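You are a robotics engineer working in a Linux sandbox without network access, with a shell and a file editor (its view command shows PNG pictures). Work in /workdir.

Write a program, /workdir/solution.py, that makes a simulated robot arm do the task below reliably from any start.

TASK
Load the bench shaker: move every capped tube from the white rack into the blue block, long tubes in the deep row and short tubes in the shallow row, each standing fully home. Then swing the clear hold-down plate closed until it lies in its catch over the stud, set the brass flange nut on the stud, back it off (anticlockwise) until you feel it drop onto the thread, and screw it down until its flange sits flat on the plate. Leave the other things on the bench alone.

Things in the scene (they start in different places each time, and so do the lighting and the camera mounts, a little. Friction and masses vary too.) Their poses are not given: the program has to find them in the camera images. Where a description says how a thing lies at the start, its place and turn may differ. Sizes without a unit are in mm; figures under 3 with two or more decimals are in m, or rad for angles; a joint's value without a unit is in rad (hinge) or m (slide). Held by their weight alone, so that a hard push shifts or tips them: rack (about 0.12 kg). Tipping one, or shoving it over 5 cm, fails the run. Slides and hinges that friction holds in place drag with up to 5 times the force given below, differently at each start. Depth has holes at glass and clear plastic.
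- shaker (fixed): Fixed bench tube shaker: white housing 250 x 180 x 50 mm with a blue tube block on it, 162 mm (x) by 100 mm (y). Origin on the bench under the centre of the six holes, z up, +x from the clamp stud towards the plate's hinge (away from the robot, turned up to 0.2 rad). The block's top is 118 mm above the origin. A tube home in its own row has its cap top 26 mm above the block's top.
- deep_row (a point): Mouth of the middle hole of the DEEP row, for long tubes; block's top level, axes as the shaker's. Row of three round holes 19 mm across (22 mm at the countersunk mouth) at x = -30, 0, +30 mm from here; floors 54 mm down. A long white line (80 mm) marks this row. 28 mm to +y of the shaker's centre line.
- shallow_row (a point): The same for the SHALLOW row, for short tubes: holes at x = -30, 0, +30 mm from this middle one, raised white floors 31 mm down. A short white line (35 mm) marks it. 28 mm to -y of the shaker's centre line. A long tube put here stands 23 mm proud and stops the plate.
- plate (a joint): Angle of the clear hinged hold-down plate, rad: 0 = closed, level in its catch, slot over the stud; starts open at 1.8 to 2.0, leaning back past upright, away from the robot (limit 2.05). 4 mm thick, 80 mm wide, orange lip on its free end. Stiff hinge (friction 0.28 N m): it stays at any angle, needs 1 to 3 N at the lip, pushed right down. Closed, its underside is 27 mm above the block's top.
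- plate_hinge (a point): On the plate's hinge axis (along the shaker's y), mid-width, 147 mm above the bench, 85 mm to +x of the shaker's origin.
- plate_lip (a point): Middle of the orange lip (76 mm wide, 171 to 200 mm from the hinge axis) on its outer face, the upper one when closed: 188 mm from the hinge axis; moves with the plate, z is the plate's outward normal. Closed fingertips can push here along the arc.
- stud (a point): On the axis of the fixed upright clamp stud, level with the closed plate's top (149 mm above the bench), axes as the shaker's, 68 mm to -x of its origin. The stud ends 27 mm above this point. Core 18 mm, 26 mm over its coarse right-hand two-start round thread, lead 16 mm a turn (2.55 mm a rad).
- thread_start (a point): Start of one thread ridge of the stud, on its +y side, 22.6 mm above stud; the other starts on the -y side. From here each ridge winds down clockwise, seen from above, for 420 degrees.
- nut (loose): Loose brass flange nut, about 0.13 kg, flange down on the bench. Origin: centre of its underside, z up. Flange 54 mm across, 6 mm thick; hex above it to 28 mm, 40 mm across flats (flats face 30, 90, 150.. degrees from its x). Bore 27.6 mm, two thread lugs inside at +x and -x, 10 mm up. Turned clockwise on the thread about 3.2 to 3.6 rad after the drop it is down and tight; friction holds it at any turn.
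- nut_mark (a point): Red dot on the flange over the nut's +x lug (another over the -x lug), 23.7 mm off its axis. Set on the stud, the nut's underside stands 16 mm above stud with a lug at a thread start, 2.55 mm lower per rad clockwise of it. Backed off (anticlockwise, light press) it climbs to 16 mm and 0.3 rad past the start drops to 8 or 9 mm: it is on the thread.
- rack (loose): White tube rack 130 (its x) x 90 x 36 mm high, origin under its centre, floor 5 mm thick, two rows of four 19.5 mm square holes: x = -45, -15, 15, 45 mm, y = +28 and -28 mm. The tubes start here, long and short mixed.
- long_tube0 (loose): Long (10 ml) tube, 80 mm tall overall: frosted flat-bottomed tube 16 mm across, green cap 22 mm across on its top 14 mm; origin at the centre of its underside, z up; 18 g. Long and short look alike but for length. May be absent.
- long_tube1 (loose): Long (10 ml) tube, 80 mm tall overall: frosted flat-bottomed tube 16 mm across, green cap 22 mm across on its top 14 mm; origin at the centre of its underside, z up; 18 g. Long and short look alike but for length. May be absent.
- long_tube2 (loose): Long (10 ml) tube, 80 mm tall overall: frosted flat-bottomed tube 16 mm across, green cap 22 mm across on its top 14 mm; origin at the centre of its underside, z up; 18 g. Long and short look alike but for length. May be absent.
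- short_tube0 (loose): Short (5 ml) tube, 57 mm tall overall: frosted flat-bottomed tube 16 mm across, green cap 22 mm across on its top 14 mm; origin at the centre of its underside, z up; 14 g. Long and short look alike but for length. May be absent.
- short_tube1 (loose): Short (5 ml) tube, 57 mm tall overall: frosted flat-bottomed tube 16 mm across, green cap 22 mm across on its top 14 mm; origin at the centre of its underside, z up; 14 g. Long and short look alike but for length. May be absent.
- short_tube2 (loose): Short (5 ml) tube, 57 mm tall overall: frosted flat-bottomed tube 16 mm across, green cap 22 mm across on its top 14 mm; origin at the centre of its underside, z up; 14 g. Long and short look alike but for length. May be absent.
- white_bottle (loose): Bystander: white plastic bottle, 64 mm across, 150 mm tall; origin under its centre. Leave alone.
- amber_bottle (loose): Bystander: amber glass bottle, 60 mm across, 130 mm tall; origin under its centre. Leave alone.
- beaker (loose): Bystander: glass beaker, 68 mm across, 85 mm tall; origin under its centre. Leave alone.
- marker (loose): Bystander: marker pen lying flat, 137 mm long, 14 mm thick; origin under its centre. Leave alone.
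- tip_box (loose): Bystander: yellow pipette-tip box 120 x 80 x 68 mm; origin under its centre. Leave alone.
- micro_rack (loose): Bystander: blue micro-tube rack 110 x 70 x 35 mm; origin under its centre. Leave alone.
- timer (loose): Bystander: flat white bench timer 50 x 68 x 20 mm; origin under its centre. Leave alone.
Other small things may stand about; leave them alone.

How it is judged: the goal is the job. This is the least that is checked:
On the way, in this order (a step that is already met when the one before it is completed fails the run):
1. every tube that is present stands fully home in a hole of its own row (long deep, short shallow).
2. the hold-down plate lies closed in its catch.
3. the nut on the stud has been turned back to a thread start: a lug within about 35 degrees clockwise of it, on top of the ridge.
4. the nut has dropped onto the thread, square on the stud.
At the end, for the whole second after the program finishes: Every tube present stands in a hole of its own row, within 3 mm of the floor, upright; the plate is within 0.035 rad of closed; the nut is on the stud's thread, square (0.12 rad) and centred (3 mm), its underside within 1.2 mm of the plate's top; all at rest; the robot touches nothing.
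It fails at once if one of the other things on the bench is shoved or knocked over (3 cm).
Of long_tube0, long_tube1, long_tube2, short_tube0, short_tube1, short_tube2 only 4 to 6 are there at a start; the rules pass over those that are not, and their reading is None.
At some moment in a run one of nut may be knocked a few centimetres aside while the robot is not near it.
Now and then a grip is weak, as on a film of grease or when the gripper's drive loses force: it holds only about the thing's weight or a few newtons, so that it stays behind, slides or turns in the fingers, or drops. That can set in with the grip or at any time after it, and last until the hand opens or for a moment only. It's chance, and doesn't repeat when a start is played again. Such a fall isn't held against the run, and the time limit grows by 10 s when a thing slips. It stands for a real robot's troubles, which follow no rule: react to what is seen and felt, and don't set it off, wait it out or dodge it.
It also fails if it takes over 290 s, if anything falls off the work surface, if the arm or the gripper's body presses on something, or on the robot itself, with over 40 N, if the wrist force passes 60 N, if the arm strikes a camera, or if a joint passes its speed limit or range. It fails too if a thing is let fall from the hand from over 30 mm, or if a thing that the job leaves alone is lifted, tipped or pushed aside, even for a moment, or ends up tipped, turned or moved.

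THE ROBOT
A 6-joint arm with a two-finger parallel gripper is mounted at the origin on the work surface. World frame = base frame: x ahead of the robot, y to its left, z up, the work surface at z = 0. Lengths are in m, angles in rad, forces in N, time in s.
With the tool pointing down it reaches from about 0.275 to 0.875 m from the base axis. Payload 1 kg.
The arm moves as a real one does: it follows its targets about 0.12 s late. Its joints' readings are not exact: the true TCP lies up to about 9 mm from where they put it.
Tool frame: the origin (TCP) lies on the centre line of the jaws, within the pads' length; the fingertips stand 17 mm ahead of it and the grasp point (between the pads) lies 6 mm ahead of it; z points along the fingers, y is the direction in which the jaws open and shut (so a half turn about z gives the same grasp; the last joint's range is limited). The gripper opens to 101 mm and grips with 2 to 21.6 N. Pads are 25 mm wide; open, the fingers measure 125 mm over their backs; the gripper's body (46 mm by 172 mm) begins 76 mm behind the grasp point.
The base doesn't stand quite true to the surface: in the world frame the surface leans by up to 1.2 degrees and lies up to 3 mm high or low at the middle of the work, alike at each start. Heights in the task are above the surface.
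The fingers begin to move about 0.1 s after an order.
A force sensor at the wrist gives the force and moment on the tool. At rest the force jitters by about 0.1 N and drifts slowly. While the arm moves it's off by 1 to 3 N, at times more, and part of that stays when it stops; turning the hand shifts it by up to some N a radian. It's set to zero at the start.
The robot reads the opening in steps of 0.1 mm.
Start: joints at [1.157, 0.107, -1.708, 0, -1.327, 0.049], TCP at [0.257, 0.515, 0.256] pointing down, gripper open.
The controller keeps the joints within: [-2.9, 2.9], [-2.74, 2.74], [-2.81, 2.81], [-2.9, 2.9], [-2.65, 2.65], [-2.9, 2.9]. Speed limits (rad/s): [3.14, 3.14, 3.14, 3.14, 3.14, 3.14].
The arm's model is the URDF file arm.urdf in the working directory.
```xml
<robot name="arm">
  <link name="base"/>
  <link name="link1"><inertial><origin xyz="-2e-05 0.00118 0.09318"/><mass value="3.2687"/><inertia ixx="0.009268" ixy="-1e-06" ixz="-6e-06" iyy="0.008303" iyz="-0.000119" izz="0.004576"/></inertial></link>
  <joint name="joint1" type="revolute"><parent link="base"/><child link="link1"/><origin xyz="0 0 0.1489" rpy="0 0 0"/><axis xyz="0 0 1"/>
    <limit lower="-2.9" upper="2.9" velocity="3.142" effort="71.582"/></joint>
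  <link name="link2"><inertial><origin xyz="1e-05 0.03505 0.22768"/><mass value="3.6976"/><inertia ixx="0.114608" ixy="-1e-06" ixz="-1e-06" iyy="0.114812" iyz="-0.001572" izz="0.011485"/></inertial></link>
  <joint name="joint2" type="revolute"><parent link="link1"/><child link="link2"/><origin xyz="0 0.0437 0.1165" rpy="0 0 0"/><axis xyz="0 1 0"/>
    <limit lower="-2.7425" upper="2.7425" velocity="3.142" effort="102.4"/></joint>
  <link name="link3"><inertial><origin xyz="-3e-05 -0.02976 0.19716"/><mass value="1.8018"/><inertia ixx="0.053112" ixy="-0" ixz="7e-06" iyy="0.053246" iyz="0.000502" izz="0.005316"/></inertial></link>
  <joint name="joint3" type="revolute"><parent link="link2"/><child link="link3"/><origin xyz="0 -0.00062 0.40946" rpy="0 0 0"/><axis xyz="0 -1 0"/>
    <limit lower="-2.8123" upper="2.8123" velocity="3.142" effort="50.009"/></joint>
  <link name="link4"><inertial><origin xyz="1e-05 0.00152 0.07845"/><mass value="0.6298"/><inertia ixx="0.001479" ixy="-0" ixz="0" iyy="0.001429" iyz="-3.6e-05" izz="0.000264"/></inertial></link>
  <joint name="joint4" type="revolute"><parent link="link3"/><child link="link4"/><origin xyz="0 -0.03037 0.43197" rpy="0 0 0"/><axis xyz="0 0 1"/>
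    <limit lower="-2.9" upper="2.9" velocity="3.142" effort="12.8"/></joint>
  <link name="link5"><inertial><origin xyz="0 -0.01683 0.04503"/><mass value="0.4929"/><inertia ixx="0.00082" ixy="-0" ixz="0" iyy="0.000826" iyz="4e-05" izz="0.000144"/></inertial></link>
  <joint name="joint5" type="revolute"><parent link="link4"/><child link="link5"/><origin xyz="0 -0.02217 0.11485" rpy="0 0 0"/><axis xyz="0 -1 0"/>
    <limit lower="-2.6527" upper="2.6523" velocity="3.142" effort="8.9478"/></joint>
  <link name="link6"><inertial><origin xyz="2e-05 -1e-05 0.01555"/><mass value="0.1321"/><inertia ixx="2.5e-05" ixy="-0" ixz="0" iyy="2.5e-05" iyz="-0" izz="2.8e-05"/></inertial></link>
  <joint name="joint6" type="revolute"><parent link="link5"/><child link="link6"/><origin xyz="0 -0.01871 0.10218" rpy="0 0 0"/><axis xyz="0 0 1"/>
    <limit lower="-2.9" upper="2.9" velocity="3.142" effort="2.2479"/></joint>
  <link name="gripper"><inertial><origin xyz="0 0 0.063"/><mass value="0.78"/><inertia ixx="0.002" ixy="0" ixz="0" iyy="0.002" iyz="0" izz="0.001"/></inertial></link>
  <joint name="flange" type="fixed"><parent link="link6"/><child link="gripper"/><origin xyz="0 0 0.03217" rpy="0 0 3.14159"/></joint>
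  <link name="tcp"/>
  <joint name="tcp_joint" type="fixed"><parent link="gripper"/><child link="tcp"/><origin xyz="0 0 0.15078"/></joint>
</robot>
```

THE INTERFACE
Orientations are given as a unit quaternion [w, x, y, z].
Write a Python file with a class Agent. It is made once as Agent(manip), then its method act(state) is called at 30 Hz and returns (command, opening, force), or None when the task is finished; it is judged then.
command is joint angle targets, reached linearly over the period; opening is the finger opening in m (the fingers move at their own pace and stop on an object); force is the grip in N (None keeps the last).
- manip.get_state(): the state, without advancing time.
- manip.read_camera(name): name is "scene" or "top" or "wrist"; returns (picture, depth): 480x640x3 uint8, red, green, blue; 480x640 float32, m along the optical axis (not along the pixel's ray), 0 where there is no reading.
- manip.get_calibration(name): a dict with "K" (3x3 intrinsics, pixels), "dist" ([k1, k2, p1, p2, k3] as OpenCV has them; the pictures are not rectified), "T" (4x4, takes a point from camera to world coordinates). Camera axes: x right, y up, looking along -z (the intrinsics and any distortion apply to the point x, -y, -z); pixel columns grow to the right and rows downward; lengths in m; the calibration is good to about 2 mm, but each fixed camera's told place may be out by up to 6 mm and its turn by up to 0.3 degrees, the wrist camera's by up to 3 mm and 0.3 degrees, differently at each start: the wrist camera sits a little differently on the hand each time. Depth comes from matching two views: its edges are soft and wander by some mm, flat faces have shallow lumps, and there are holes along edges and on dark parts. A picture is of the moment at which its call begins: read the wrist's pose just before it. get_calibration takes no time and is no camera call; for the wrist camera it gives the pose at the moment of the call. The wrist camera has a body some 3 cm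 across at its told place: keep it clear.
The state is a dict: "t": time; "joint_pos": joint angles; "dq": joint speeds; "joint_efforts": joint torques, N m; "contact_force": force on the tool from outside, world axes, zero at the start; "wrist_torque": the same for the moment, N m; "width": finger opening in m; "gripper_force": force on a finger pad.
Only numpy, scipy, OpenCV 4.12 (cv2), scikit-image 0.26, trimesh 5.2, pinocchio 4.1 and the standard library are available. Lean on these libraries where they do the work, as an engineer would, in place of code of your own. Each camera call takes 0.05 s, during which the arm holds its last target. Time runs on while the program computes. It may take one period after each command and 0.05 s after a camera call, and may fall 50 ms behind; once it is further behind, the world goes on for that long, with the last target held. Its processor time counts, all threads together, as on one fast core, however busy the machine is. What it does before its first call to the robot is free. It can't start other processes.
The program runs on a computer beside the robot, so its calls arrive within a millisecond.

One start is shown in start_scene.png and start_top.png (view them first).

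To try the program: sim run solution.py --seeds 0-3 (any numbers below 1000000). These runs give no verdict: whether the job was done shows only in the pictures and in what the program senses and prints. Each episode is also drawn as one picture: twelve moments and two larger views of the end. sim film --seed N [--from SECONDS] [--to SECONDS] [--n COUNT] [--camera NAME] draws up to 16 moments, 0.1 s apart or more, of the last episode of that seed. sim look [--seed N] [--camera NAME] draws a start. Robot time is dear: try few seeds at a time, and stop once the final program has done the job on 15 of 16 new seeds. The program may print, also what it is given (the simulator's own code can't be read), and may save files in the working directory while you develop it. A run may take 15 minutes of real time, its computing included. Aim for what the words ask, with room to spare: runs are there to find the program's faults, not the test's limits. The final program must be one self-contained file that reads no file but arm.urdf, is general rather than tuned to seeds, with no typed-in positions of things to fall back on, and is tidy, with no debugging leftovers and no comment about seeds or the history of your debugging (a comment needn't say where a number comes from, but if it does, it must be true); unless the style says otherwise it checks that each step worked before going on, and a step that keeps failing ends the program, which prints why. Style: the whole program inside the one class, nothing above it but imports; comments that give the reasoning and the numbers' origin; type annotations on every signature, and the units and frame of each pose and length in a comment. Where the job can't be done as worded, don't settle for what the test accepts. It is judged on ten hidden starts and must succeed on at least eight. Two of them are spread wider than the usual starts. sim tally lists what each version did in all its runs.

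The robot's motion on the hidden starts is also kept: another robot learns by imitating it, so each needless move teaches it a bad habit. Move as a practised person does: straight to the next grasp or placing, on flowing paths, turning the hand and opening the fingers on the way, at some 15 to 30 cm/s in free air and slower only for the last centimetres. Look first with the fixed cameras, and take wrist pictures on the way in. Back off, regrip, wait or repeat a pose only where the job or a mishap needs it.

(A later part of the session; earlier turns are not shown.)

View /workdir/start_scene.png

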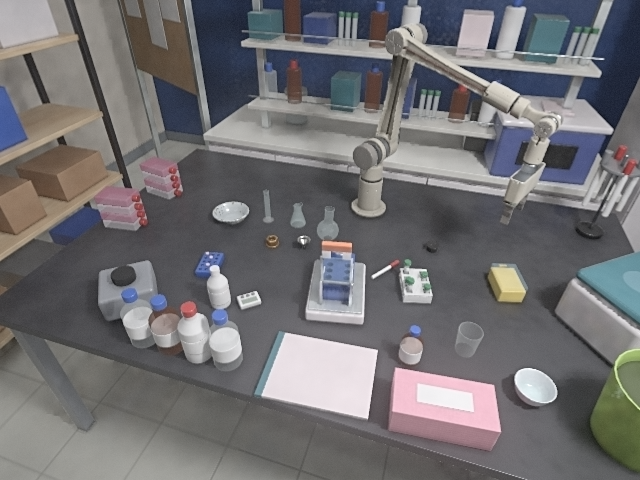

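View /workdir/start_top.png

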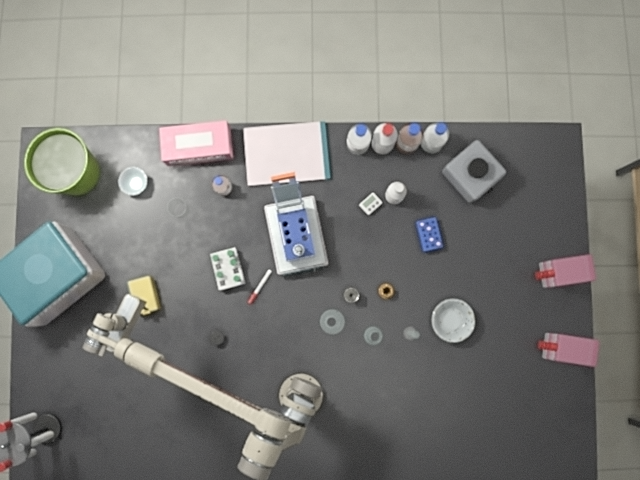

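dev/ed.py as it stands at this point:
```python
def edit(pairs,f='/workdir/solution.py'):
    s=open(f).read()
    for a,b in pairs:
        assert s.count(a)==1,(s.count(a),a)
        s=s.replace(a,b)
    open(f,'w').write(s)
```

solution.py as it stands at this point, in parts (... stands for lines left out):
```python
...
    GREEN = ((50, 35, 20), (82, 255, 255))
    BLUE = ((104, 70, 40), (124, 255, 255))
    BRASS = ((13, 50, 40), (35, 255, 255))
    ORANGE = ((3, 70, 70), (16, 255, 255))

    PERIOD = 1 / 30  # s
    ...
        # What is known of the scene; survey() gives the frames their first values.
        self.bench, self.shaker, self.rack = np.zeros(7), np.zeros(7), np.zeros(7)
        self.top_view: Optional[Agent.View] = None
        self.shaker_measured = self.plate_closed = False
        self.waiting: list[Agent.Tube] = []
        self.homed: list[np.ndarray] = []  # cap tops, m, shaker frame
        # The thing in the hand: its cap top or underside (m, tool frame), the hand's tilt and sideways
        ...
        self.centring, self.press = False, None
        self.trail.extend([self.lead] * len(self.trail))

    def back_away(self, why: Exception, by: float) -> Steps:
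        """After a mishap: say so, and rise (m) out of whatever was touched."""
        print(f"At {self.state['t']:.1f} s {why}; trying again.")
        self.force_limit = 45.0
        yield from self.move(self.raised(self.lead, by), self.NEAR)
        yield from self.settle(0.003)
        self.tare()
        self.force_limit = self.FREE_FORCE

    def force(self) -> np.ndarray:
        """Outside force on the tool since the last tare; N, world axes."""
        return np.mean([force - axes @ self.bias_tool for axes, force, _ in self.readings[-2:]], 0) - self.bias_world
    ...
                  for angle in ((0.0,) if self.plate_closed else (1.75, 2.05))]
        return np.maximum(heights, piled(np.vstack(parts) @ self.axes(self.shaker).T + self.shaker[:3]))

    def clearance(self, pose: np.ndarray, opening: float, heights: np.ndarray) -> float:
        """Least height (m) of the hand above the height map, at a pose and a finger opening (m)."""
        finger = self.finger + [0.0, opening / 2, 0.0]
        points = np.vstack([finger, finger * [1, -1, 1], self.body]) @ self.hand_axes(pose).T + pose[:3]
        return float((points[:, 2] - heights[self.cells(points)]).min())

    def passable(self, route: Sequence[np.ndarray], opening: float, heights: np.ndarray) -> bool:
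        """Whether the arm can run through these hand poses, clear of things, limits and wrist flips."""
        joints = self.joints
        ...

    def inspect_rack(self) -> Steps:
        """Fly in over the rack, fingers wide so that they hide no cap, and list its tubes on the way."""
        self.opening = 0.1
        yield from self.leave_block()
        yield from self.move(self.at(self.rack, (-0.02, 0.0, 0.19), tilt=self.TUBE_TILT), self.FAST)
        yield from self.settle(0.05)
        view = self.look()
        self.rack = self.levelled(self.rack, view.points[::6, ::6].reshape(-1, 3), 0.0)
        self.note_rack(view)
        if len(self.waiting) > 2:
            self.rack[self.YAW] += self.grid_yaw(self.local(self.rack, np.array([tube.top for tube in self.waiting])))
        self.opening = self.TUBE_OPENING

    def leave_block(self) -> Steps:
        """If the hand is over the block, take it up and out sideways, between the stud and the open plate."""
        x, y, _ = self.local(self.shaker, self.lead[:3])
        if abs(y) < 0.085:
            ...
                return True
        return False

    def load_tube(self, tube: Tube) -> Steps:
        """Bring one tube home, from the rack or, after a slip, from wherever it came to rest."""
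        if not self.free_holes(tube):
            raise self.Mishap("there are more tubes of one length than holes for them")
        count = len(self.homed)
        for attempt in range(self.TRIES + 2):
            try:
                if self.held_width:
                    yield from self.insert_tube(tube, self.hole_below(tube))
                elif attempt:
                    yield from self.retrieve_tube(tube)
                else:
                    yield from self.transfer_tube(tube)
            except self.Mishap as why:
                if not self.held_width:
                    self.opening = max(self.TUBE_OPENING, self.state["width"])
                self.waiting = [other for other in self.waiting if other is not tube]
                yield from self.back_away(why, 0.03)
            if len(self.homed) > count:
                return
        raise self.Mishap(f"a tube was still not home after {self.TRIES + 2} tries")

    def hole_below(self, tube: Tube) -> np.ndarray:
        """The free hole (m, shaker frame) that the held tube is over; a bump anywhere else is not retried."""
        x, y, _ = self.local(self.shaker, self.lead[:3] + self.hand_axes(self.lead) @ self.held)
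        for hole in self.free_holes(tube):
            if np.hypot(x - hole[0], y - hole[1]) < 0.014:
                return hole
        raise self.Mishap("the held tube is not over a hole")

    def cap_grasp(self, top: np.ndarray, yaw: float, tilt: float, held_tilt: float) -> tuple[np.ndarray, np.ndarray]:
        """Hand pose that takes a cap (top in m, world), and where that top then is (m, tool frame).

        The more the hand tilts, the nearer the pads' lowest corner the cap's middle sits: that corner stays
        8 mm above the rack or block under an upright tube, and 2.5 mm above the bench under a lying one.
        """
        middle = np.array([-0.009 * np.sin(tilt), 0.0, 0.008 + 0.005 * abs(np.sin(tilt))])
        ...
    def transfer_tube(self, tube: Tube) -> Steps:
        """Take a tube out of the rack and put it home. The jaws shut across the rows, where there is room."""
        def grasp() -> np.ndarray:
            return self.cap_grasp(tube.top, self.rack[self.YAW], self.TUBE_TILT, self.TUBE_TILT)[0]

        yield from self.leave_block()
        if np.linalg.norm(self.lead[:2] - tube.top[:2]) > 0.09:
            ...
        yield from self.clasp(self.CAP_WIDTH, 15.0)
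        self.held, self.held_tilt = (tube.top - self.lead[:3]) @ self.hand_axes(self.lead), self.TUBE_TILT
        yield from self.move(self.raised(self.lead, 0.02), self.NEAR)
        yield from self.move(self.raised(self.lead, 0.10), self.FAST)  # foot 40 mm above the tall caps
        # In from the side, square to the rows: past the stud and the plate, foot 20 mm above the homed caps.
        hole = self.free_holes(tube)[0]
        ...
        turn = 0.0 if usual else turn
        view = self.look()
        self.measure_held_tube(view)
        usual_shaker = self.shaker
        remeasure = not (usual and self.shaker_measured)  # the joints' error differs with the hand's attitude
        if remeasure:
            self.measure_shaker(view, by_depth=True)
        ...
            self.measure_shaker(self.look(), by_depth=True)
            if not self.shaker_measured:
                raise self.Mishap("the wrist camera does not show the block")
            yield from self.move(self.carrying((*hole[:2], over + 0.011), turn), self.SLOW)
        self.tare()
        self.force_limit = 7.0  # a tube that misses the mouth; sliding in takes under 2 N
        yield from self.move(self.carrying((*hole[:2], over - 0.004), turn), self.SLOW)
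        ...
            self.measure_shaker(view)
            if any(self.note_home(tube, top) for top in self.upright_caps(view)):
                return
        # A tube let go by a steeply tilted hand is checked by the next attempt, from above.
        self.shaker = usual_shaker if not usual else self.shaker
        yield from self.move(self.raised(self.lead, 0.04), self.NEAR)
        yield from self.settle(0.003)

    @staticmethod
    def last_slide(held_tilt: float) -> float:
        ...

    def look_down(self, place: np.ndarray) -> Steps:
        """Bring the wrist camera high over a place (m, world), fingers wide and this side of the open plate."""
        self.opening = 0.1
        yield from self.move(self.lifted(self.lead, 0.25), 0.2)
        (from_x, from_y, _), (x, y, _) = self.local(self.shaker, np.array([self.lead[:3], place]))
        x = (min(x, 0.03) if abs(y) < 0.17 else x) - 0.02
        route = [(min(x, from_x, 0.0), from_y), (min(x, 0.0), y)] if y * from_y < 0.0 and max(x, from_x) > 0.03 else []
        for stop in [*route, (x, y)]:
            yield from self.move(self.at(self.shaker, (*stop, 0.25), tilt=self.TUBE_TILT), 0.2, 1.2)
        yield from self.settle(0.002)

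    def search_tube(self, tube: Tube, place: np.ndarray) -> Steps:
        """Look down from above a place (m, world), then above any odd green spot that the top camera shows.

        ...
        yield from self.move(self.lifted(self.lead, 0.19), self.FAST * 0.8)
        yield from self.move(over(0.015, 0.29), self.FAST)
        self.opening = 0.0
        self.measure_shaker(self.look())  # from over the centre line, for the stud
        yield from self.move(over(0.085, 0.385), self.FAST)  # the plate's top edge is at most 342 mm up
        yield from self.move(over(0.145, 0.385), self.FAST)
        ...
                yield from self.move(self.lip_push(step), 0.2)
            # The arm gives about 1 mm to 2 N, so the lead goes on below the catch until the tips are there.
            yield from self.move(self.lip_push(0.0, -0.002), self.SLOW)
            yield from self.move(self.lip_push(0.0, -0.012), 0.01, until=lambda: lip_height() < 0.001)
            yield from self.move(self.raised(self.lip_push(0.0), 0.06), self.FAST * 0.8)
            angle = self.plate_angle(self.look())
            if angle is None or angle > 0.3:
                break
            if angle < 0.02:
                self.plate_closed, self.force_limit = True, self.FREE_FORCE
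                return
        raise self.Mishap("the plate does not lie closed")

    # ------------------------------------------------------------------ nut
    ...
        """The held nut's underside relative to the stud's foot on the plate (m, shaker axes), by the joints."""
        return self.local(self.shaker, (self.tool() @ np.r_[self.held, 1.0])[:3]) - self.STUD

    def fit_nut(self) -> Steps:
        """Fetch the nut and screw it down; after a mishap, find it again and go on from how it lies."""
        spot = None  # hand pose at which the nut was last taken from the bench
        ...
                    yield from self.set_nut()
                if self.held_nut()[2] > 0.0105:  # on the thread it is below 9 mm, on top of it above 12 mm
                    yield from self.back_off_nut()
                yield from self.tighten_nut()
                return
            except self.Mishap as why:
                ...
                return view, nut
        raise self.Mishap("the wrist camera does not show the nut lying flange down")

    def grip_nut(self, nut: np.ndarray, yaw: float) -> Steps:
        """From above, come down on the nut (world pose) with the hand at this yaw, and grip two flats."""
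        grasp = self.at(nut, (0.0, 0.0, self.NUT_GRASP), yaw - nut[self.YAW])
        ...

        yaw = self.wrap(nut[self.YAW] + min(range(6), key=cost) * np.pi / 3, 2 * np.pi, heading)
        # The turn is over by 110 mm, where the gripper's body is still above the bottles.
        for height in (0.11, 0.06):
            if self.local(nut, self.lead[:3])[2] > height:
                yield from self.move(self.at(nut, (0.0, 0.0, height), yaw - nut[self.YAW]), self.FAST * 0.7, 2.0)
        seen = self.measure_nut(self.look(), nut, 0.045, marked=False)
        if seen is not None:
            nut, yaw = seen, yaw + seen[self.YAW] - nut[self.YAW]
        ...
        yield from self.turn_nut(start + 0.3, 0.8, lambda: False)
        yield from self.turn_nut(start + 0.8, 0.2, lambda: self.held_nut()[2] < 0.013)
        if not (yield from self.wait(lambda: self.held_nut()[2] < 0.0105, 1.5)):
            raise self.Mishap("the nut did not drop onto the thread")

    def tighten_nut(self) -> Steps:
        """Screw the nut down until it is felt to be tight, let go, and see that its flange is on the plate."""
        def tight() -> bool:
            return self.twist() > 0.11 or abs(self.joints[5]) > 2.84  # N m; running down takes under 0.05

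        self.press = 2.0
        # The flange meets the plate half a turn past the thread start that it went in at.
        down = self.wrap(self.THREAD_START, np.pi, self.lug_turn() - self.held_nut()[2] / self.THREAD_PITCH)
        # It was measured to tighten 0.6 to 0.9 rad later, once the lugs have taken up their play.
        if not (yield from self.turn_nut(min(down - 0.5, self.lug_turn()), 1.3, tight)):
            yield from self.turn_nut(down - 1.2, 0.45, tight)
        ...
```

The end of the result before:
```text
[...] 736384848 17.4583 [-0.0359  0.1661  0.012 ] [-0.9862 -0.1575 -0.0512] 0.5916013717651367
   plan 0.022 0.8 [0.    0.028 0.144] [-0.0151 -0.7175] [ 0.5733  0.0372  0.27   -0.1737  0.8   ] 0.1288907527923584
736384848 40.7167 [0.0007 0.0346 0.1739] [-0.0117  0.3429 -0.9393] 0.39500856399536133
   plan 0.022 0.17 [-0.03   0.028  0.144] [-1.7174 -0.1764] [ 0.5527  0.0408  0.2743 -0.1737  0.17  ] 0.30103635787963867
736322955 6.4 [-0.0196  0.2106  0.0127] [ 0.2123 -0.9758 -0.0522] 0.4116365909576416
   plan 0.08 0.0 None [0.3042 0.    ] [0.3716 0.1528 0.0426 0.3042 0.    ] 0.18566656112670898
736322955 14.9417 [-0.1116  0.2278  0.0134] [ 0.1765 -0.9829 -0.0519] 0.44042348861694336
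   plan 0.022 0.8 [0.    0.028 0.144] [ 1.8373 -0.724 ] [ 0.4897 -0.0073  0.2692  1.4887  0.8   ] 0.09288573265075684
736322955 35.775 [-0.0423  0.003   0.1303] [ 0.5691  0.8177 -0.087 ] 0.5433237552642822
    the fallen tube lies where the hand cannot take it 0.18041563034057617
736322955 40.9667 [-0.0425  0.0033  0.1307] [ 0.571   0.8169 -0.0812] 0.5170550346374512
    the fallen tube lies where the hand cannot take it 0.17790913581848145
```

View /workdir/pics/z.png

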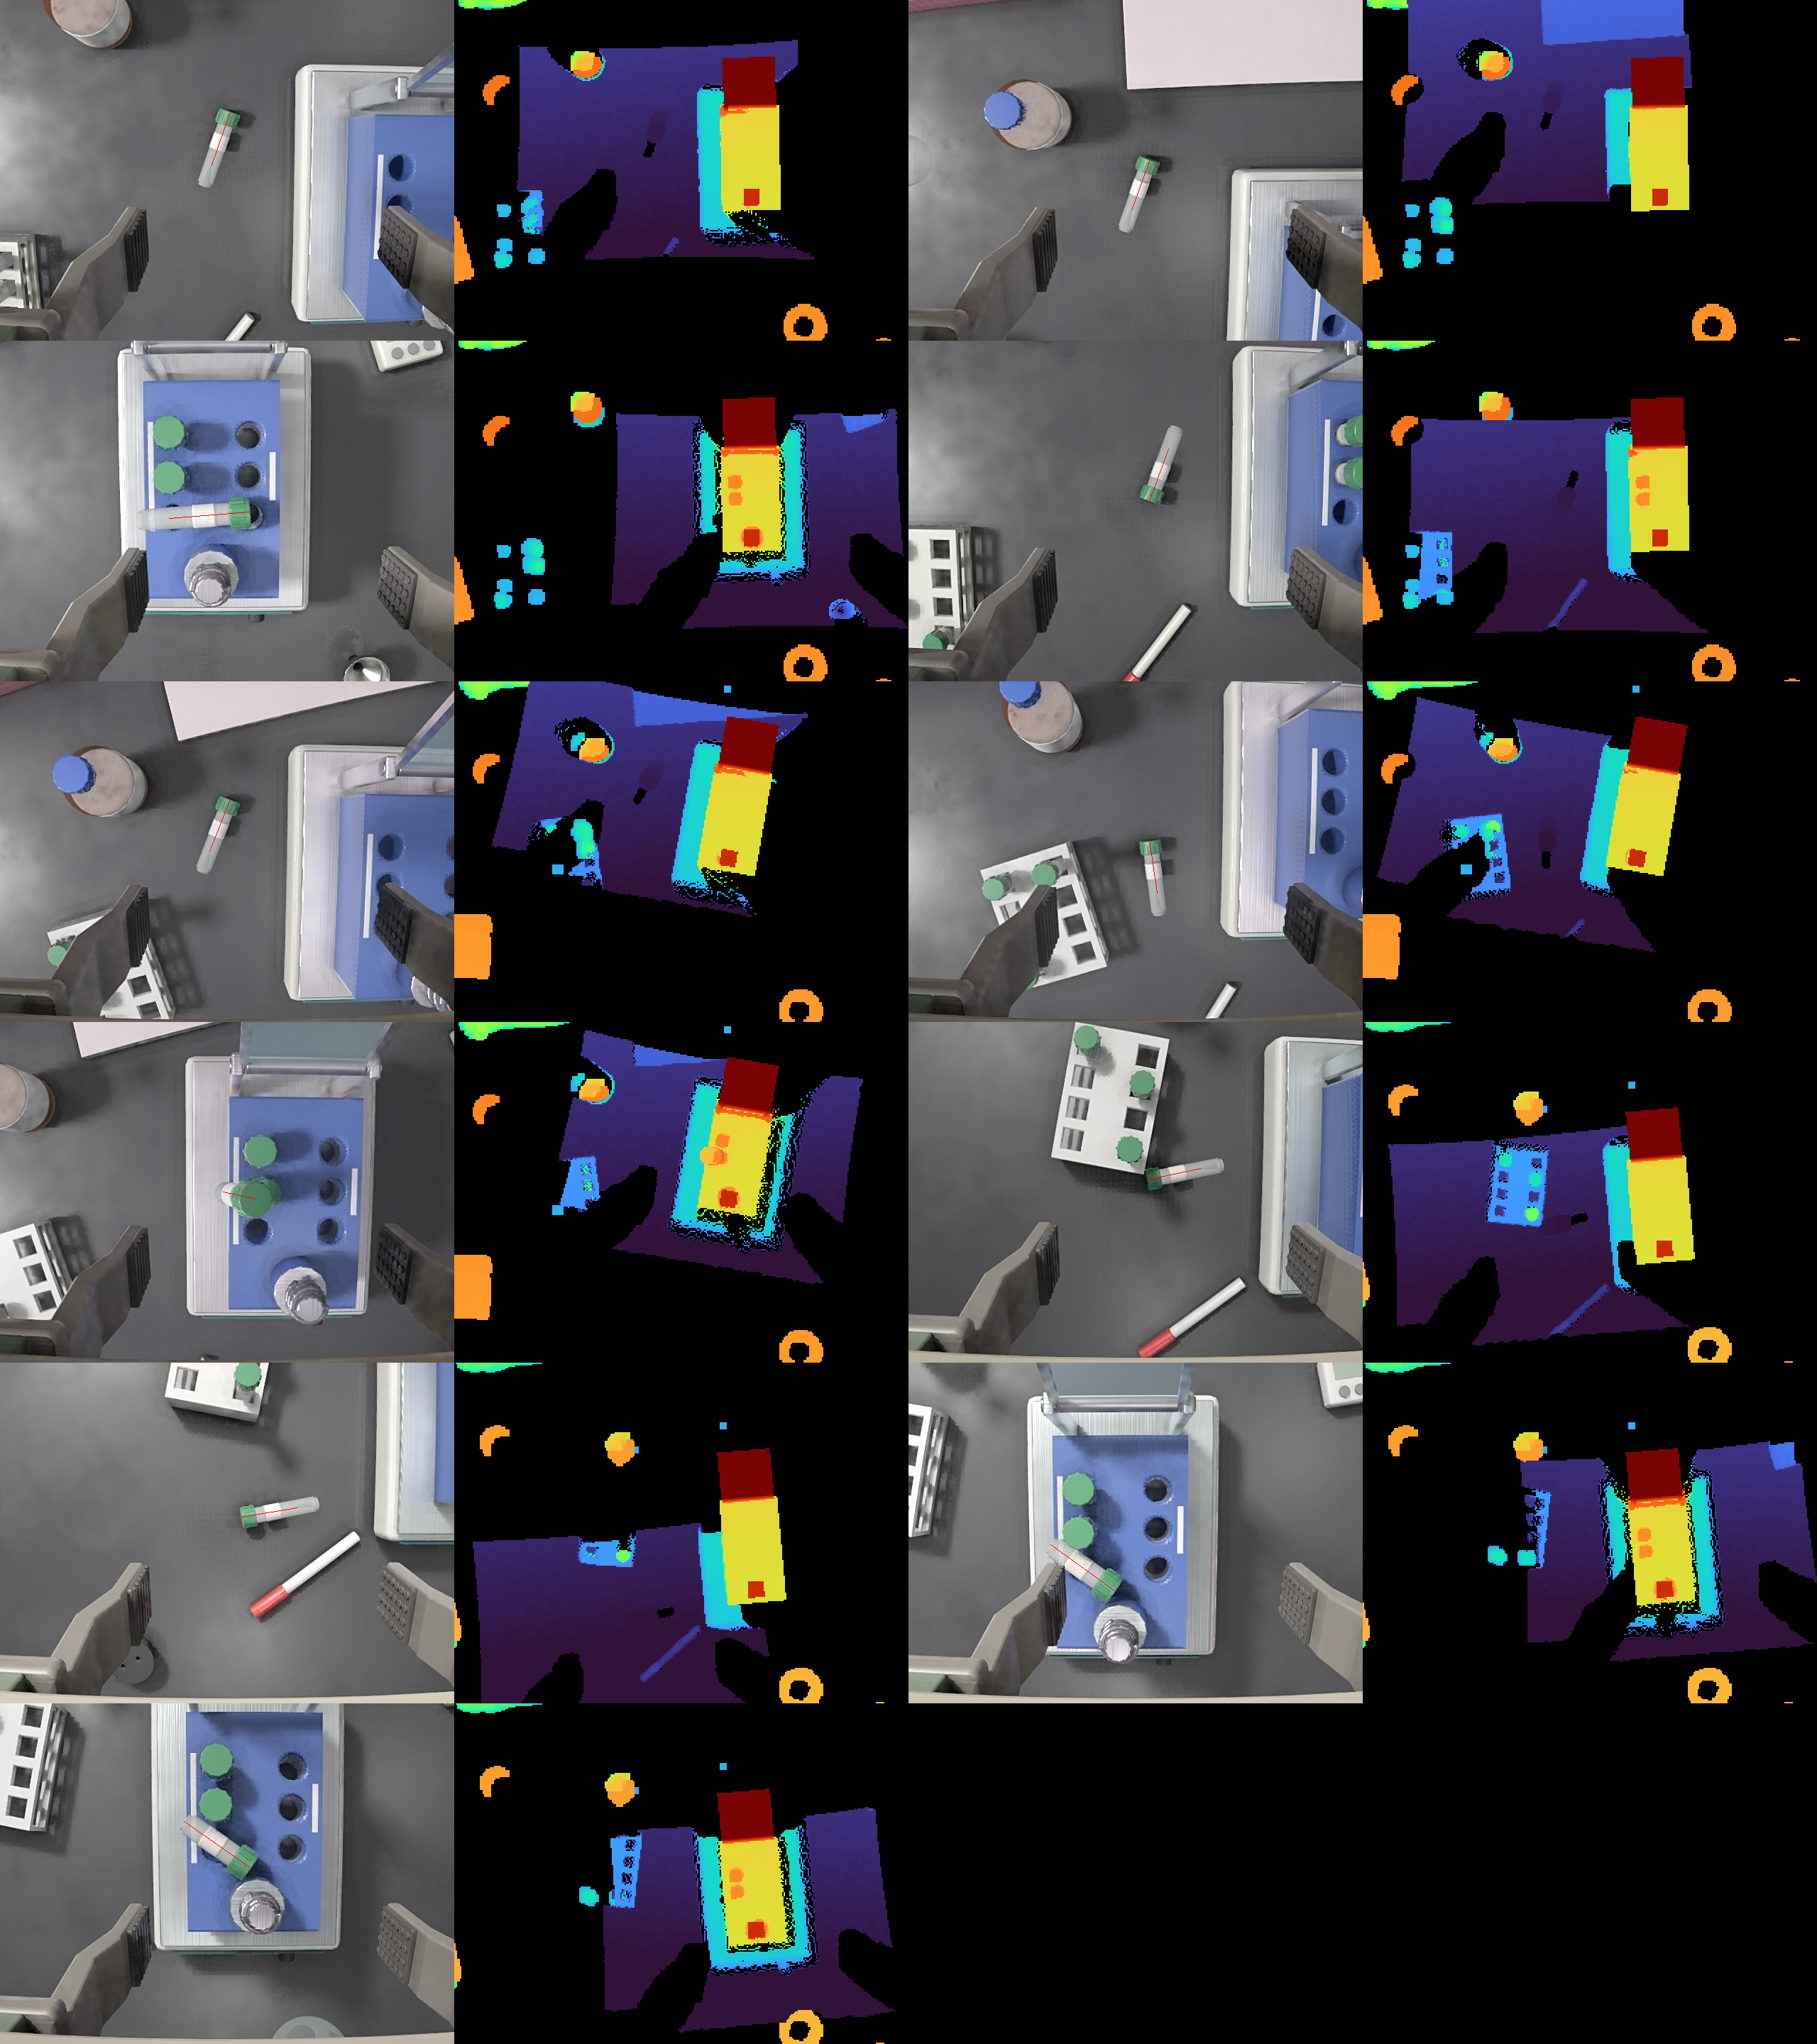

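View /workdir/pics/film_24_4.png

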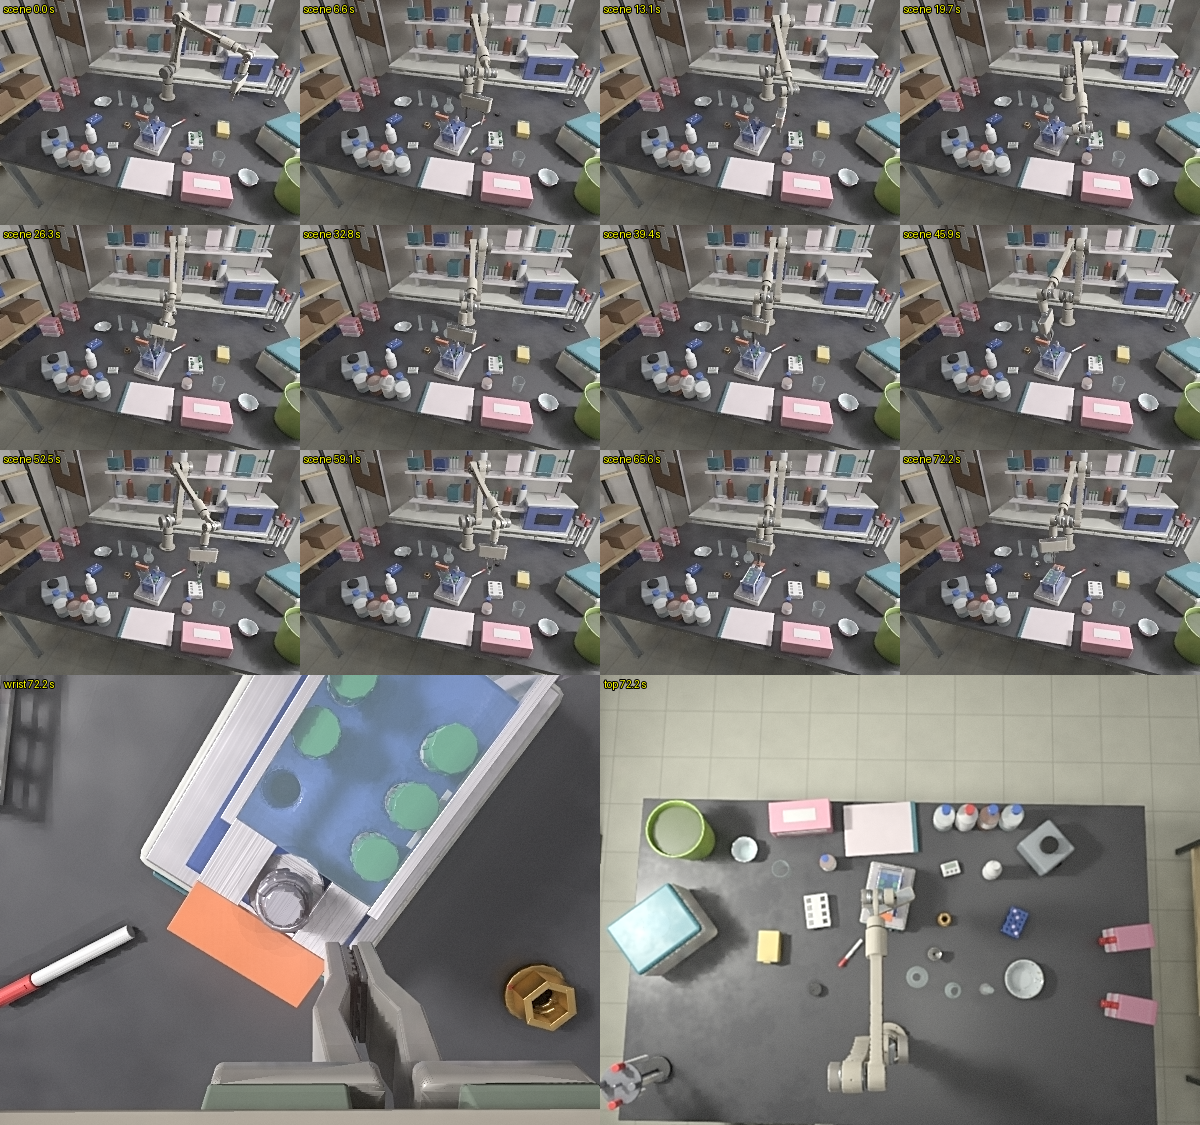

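```bash
cd /workdir; cat > dev/e6.py <<'E'
from ed import edit
s=open('/workdir/solution.py').read()
def between(a,b): return s[s.index(a):s.index(b)]
edit([
("ORANGE = ((3, 70, 70), (16, 255, 255))","ORANGE = ((3, 55, 60), (20, 255, 255))"),
("""        self.shaker_measured = self.plate_closed = False
""","""        self.rack_heights = np.zeros(0)  # height map around the rack
        self.shaker_measured = self.plate_closed = False
        self.holes_measured = False  # from close by, with the hand as it usually holds a tube
"""),
(between("    def back_away","    def force(self)"),'''    def back_away(self, why: Exception, by: float) -> Steps:
        """After a mishap: say so, and rise (m) from where the hand is, out of whatever it touched."""
        print(f"At {self.state['t']:.1f} s {why}; trying again.")
        self.force_limit = 45.0
        yield from self.move(self.lifted(self.lead, self.local(self.shaker, self.tool()[:3, 3])[2] + by), self.NEAR)
        yield from self.settle(0.003)
        self.tare()
        self.force_limit = self.FREE_FORCE

'''),
(between("    def clearance","    def passable"),'''    def clearance(self, pose: np.ndarray, opening: Optional[float], heights: np.ndarray) -> float:
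        """Least height (m) of the hand above the height map at a pose; with no opening (m), fingers left out."""
        points = self.body
        if opening is not None:
            finger = self.finger + [0.0, opening / 2, 0.0]
            points = np.vstack([finger, finger * [1, -1, 1], points])
        points = points @ self.hand_axes(pose).T + pose[:3]
        return float((points[:, 2] - heights[self.cells(points)]).min())

'''),
("""        self.opening = self.TUBE_OPENING

    def leave_block""","""        self.opening = self.TUBE_OPENING
        self.rack_heights = self.height_map(view, [], 0.0)

    def leave_block"""),
(between("    def load_tube(self","    def cap_grasp"),'''    def load_tube(self, tube: Tube) -> Steps:
        """Bring one tube home, from the rack or, after a slip, from wherever it came to rest."""
        if not self.free_holes(tube):
            raise self.Mishap("there are more tubes of one length than holes for them")
        count, why = len(self.homed), None
        for attempt in range(self.TRIES):
            try:
                if why is not None:
                    if not self.held_width:
                        self.opening = max(self.TUBE_OPENING, self.state["width"])
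                    yield from self.back_away(why, 0.03)
                    why = None
                if self.held_width:
                    self.holes_measured = False
                    yield from self.insert_tube(tube, self.hole_below(tube))
                elif attempt:
                    yield from self.retrieve_tube(tube)
                else:
                    yield from self.transfer_tube(tube)
            except self.Mishap as mishap:
                why = mishap
                self.waiting = [other for other in self.waiting if other is not tube]
            if len(self.homed) > count:
                return
        raise self.Mishap(f"a tube was still not home after {self.TRIES} tries ({why or 'it would not stay'})")

    def hole_below(self, tube: Tube) -> np.ndarray:
        """The free hole (m, shaker frame) that the held tube is over."""
        x, y, _ = self.local(self.shaker, self.lead[:3] + self.hand_axes(self.lead) @ self.held)
        for hole in self.free_holes(tube):
            if np.hypot(x - hole[0], y - hole[1]) < 0.014:
                return hole
        raise self.Mishap("the held tube was stopped short of its hole")

'''),
("    TRIES = 5\n","    TRIES = 7  # a fallen tube can take four: the slip, laying it in the open, standing it up, the check\n"),
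("""            return self.cap_grasp(tube.top, self.rack[self.YAW], self.TUBE_TILT, self.TUBE_TILT)[0]
""","""            pose = self.cap_grasp(tube.top, self.rack[self.YAW], self.TUBE_TILT, self.TUBE_TILT)[0]
            # At a short tube the gripper's body is level with the amber bottle's cap: if that is near, grip higher.
            return self.raised(pose, np.clip(-self.clearance(pose, None, self.rack_heights), 0.0, 0.006))
"""),
("self.raised(self.lead, 0.10), self.FAST)  # foot 40 mm above the tall caps","self.raised(self.lead, 0.11), self.FAST)  # foot above the amber bottle"),
("""        usual_shaker = self.shaker
        remeasure = not (usual and self.shaker_measured)""","""        remeasure = not (usual and self.holes_measured)"""),
("""            yield from self.move(self.carrying((*hole[:2], over + 0.011), turn), self.SLOW)
""","""            self.holes_measured = usual
            yield from self.move(self.carrying((*hole[:2], over + 0.011), turn), self.SLOW)
"""),
("""        # A tube let go by a steeply tilted hand is checked by the next attempt, from above.
        self.shaker = usual_shaker if not usual else self.shaker
        yield from self.move(self.raised(self.lead, 0.04), self.NEAR)
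        yield from self.settle(0.003)
""","""        # Not seen home, or let go by a steeply tilted hand: the next attempt checks it from above.
        yield from self.move(self.raised(self.lead, 0.04), self.NEAR)
        yield from self.look_down(self.shaker[:3])
        self.measure_shaker(self.look(), by_depth=True)
"""),
("""        self.opening = 0.1
        yield from self.move(self.lifted(self.lead, 0.25), 0.2)
        (from_x, from_y, _), (x, y, _) = self.local(self.shaker, np.array([self.lead[:3], place]))
""","""        yield from self.move(self.lifted(self.lead, 0.25), 0.2)
        self.opening = 0.1
        (from_x, from_y, height), (x, y, _) = self.local(self.shaker, np.array([self.lead[:3], place]))
        turn, tilt = self.lead[self.YAW] - self.shaker[self.YAW], self.lead[self.TILT]
        if abs(from_y) < 0.2 and (abs(turn) > 0.6 or abs(tilt) > 0.4):  # draw back from the plate before turning
            from_x = min(from_x, -0.04)
            yield from self.move(self.at(self.shaker, (from_x, from_y, height), turn, tilt), 0.2)
            yield from self.move(self.at(self.shaker, (from_x, from_y, 0.25), tilt=self.TUBE_TILT), 0.2, 0.9)
"""),
("tilt=self.TUBE_TILT), 0.2, 1.2)","tilt=self.TUBE_TILT), 0.2, 0.9)"),
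("self.measure_shaker(self.look())  # from","self.measure_shaker(self.look(), by_depth=True)  # from"),
("""            yield from self.move(self.lip_push(0.0, -0.012), 0.01, until=lambda: lip_height() < 0.001)
""","""            down = yield from self.move(self.lip_push(0.0, -0.014), 0.01, until=lambda: lip_height() < 0.001)
"""),
("""            if angle is None or angle > 0.3:
                break
            if angle < 0.02:
                self.plate_closed, self.force_limit = True, self.FREE_FORCE
                return
""","""            if down if angle is None else angle < 0.02:
                self.plate_closed, self.force_limit = True, self.FREE_FORCE
                return
            if angle is None or angle > 0.3:
                break
"""),
(between("    def fit_nut","    def grip_nut"),'''    def is_on_stud(self, place: np.ndarray) -> bool:
        """Whether a nut's underside (m, shaker axes, from the stud's foot on the plate) is down over the stud."""
        return np.hypot(place[0], place[1]) < 0.006 and place[2] < 0.02

    def fit_nut(self) -> Steps:
        """Fetch the nut and screw it down; after a mishap, find it again and go on from how it lies."""
        spot, why = None, None  # spot: the hand pose at which the nut was last picked up
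        for _ in range(self.TRIES):
            try:
                if why is not None:
                    yield from self.let_go_of_nut(why, spot)
                view, nut = yield from self.find_nut(why is not None)
                place = self.local(self.shaker, nut[:3]) - self.STUD
                if self.is_on_stud(place):
                    yield from self.retake_nut(nut, place[2])
                else:
                    spot = yield from self.take_nut(view, nut)
                    yield from self.set_nut()
                if self.is_on_stud(place) and place[2] < 0.0105:  # in the thread it is below 9 mm
                    down = self.wrap(self.THREAD_START, np.pi, self.lug_turn() - place[2] / self.THREAD_PITCH)
                else:  # the flange meets the plate half a turn after the thread start that it goes in at
                    down = (yield from self.back_off_nut()) - np.pi
                yield from self.tighten_nut(down)
                return
            except self.Mishap as mishap:
                why = mishap
        raise self.Mishap(f"the nut was still not down after {self.TRIES} tries ({why})")

    def let_go_of_nut(self, why: Exception, spot: Optional[np.ndarray]) -> Steps:
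        """Free the hand after a mishap: a nut on the stud stays there, one in the air goes back to `spot`."""
        if self.centring:
            self.halt()
        if self.held_width and spot is not None and not self.is_on_stud(self.held_nut()):
            yield from self.back_away(why, 0.02)
            yield from self.put_back_nut(spot)
        else:
            self.force_limit = 45.0
            yield from self.release(self.NUT_OPENING)
            yield from self.back_away(why, 0.05)

    def find_nut(self, nearby: bool) -> Steps:
        """Fly to above the nut and return a wrist picture and its world pose; `nearby`: it may be in view now."""
        self.opening = self.NUT_OPENING
        rough = None
        if nearby:
            view = self.look()
            rough = self.measure_nut(view, np.r_[self.lead[:5], self.shaker[self.LEAN]], 0.2)
            if rough is not None and np.linalg.norm(rough[:2] - self.lead[:2]) < 0.02:
                return view, rough
            yield from self.move(self.lifted(self.lead, 0.23), self.FAST)
            if rough is None:  # step aside, as the arm may be hiding it from the top camera
                yield from self.move(self.at(self.shaker, (-0.1, 0.12, 0.26)), self.FAST)
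                yield from self.settle(0.01)
        x, y, _ = self.local(self.shaker, (self.nut_from_top() if rough is None else rough)[:3])
        rough = self.at(self.shaker, (x, y, 0.0))
        turn = np.clip(self.lead[self.YAW] - rough[self.YAW], -0.8, 0.8)
        yield from self.move(self.at(rough, (0.0, 0.0, 0.26 if nearby else 0.21), turn), self.FAST)
        for within in (0.08, 0.002):  # on the way in; failing that, from right above
            yield from self.settle(within)
            view = self.look()
            nut = self.measure_nut(view, self.levelled(rough, view.points[::6, ::6].reshape(-1, 3), 0.0), 0.09)
            if nut is not None:
                return view, nut
        raise self.Mishap("the wrist camera does not show the nut lying flange down")

'''),
("""        for height in (0.11, 0.06):
            if self.local(nut, self.lead[:3])[2] > height:
                yield from self.move(self.at(nut, (0.0, 0.0, height), yaw - nut[self.YAW]), self.FAST * 0.7, 2.0)
""","""        for height in (min(0.11, self.local(nut, self.lead[:3])[2]), 0.06):
            yield from self.move(self.at(nut, (0.0, 0.0, height), yaw - nut[self.YAW]), self.FAST * 0.7, 2.0)
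"""),
("""until the nut is felt to drop off the thread starts.\"\"\"""","""until the nut is felt to drop into the thread.

        Returns the turn (rad, shaker) of the thread start that the lug dropped off.
        \"\"\""""),
("""did not drop onto the thread")
""","""did not drop onto the thread")
        return start
"""),
("""    def tighten_nut(self) -> Steps:
        \"\"\"Screw the nut down until it is felt to be tight, let go, and see that its flange is on the plate.\"\"\"""",
"""    def tighten_nut(self, down: float) -> Steps:
        \"\"\"Screw the nut down until it is felt to be tight, let go, and see that its flange is on the plate.

        `down` is the lug's turn (rad, shaker) at which the flange is due to touch.
        \"\"\""""),
("""        # The flange meets the plate half a turn past the thread start that it went in at.
        down = self.wrap(self.THREAD_START, np.pi, self.lug_turn() - self.held_nut()[2] / self.THREAD_PITCH)
""",""),
])
E
cd dev; python3 e6.py; cd ..; cat > dev/drop2.py <<'E'

_A2=Agent
class Agent(_A2):
    def __init__(s,m): super().__init__(m); s.done=set(); s.n=0; s.mode=int(abs(m.get_calibration('top')['T'][0,3])*1e6)%2
    def act(s,st):
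        r=super().act(st)
        if r is None: return r
        p=s.local(s.shaker,s.tool()[:3,3]); ph=s.phase(); key=None
        if s.held_width and 'set_nut' in ph and p[1]>-.13: key='air'
        if 'air' in s.done and s.held_width and ('tighten_nut' in ph and s.lug_turn()<.5 if s.mode else 'back_off' in ph and s.lug_turn()>1.1): key='stud'
        if key and key not in s.done: s.done.add(key); s.n=6; s.w=st['width']+.005; print('INJECT',key,s.mode,st['t'])
        if s.n: s.n-=1; return r[0],s.w,r[2]
        return r
E
python3 dev/mk.py dev/drop2.py; sim run dev/run.py --seeds 6-8
```

```text
seed 6: ran (88.75 s)
  peaks (forces smoothed over 0.04 s; joint_speed as a share of its limit): {'wrist_N': 7.16, 'joint_speed': 0.61}
  printed:
    ID 145743011
    INJECT air 1 41.7167
    At 42.0 s the nut has shifted in the fingers; trying again.
    At 42.4 s the thing slipped out of the fingers; trying again.
    At 49.7 s the nut has shifted in the fingers; trying again.
    At 57.9 s the nut has shifted in the fingers; trying again.
    At 66.0 s the nut has shifted in the fingers; trying again.
    At 79.2 s the nut has shifted in the fingers; trying again.
    Stopped at 87.4 s: the nut was still not down after 7 tries (the nut has shifted in the fingers)
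    END 87.4 6 max twist 0.09
seed 7: ran (60.5 s, 0.05 s of it while the program computed)
  peaks (forces smoothed over 0.04 s; joint_speed as a share of its limit): {'wrist_N': 5.31, 'joint_speed': 0.6}
  printed:
    ID 145719453
    At 24.9 s the thing slipped out of the fingers; trying again.
    INJECT air 1 39.5
    At 39.8 s the nut has shifted in the fingers; trying again.
    At 40.2 s the thing slipped out of the fingers; trying again.
    At 43.4 s the wrist camera does not show the nut lying flange down; trying again.
    At 47.3 s the wrist camera does not show the nut lying flange down; trying again.
    At 51.2 s the wrist camera does not show the nut lying flange down; trying again.
    At 55.2 s the wrist camera does not show the nut lying flange down; trying again.
    Stopped at 59.1 s: the nut was still not down after 7 tries (the wrist camera does not show the nut lying flange down)
    END 59.1 5 max twist 0.04
seed 8: ran (90.23 s, 0.1 s of it while the program computed)
  peaks (forces smoothed over 0.04 s; joint_speed as a share of its limit): {'wrist_N': 9.79, 'joint_speed': 0.64}
  printed:
    ID 146882188
    INJECT air 1 37.8667
    At 38.6 s the thing slipped out of the fingers; trying again.
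    At 46.4 s the nut has shifted in the fingers; trying again.
    At 54.9 s the nut has shifted in the fingers; trying again.
    At 63.3 s the nut has shifted in the fingers; trying again.
    At 71.8 s the nut has shifted in the fingers; trying again.
    At 80.3 s the nut has shifted in the fingers; trying again.
    Stopped at 88.8 s: the nut was still not down after 7 tries (the nut has shifted in the fingers)
    END 88.8 5 max twist 0.04
seed 6 drawn, picture: /workdir/pics/film_27_6.png
seed 7 drawn, picture: /workdir/pics/film_27_7.png
seed 8 drawn, picture: /workdir/pics/film_27_8.png
3 run
```

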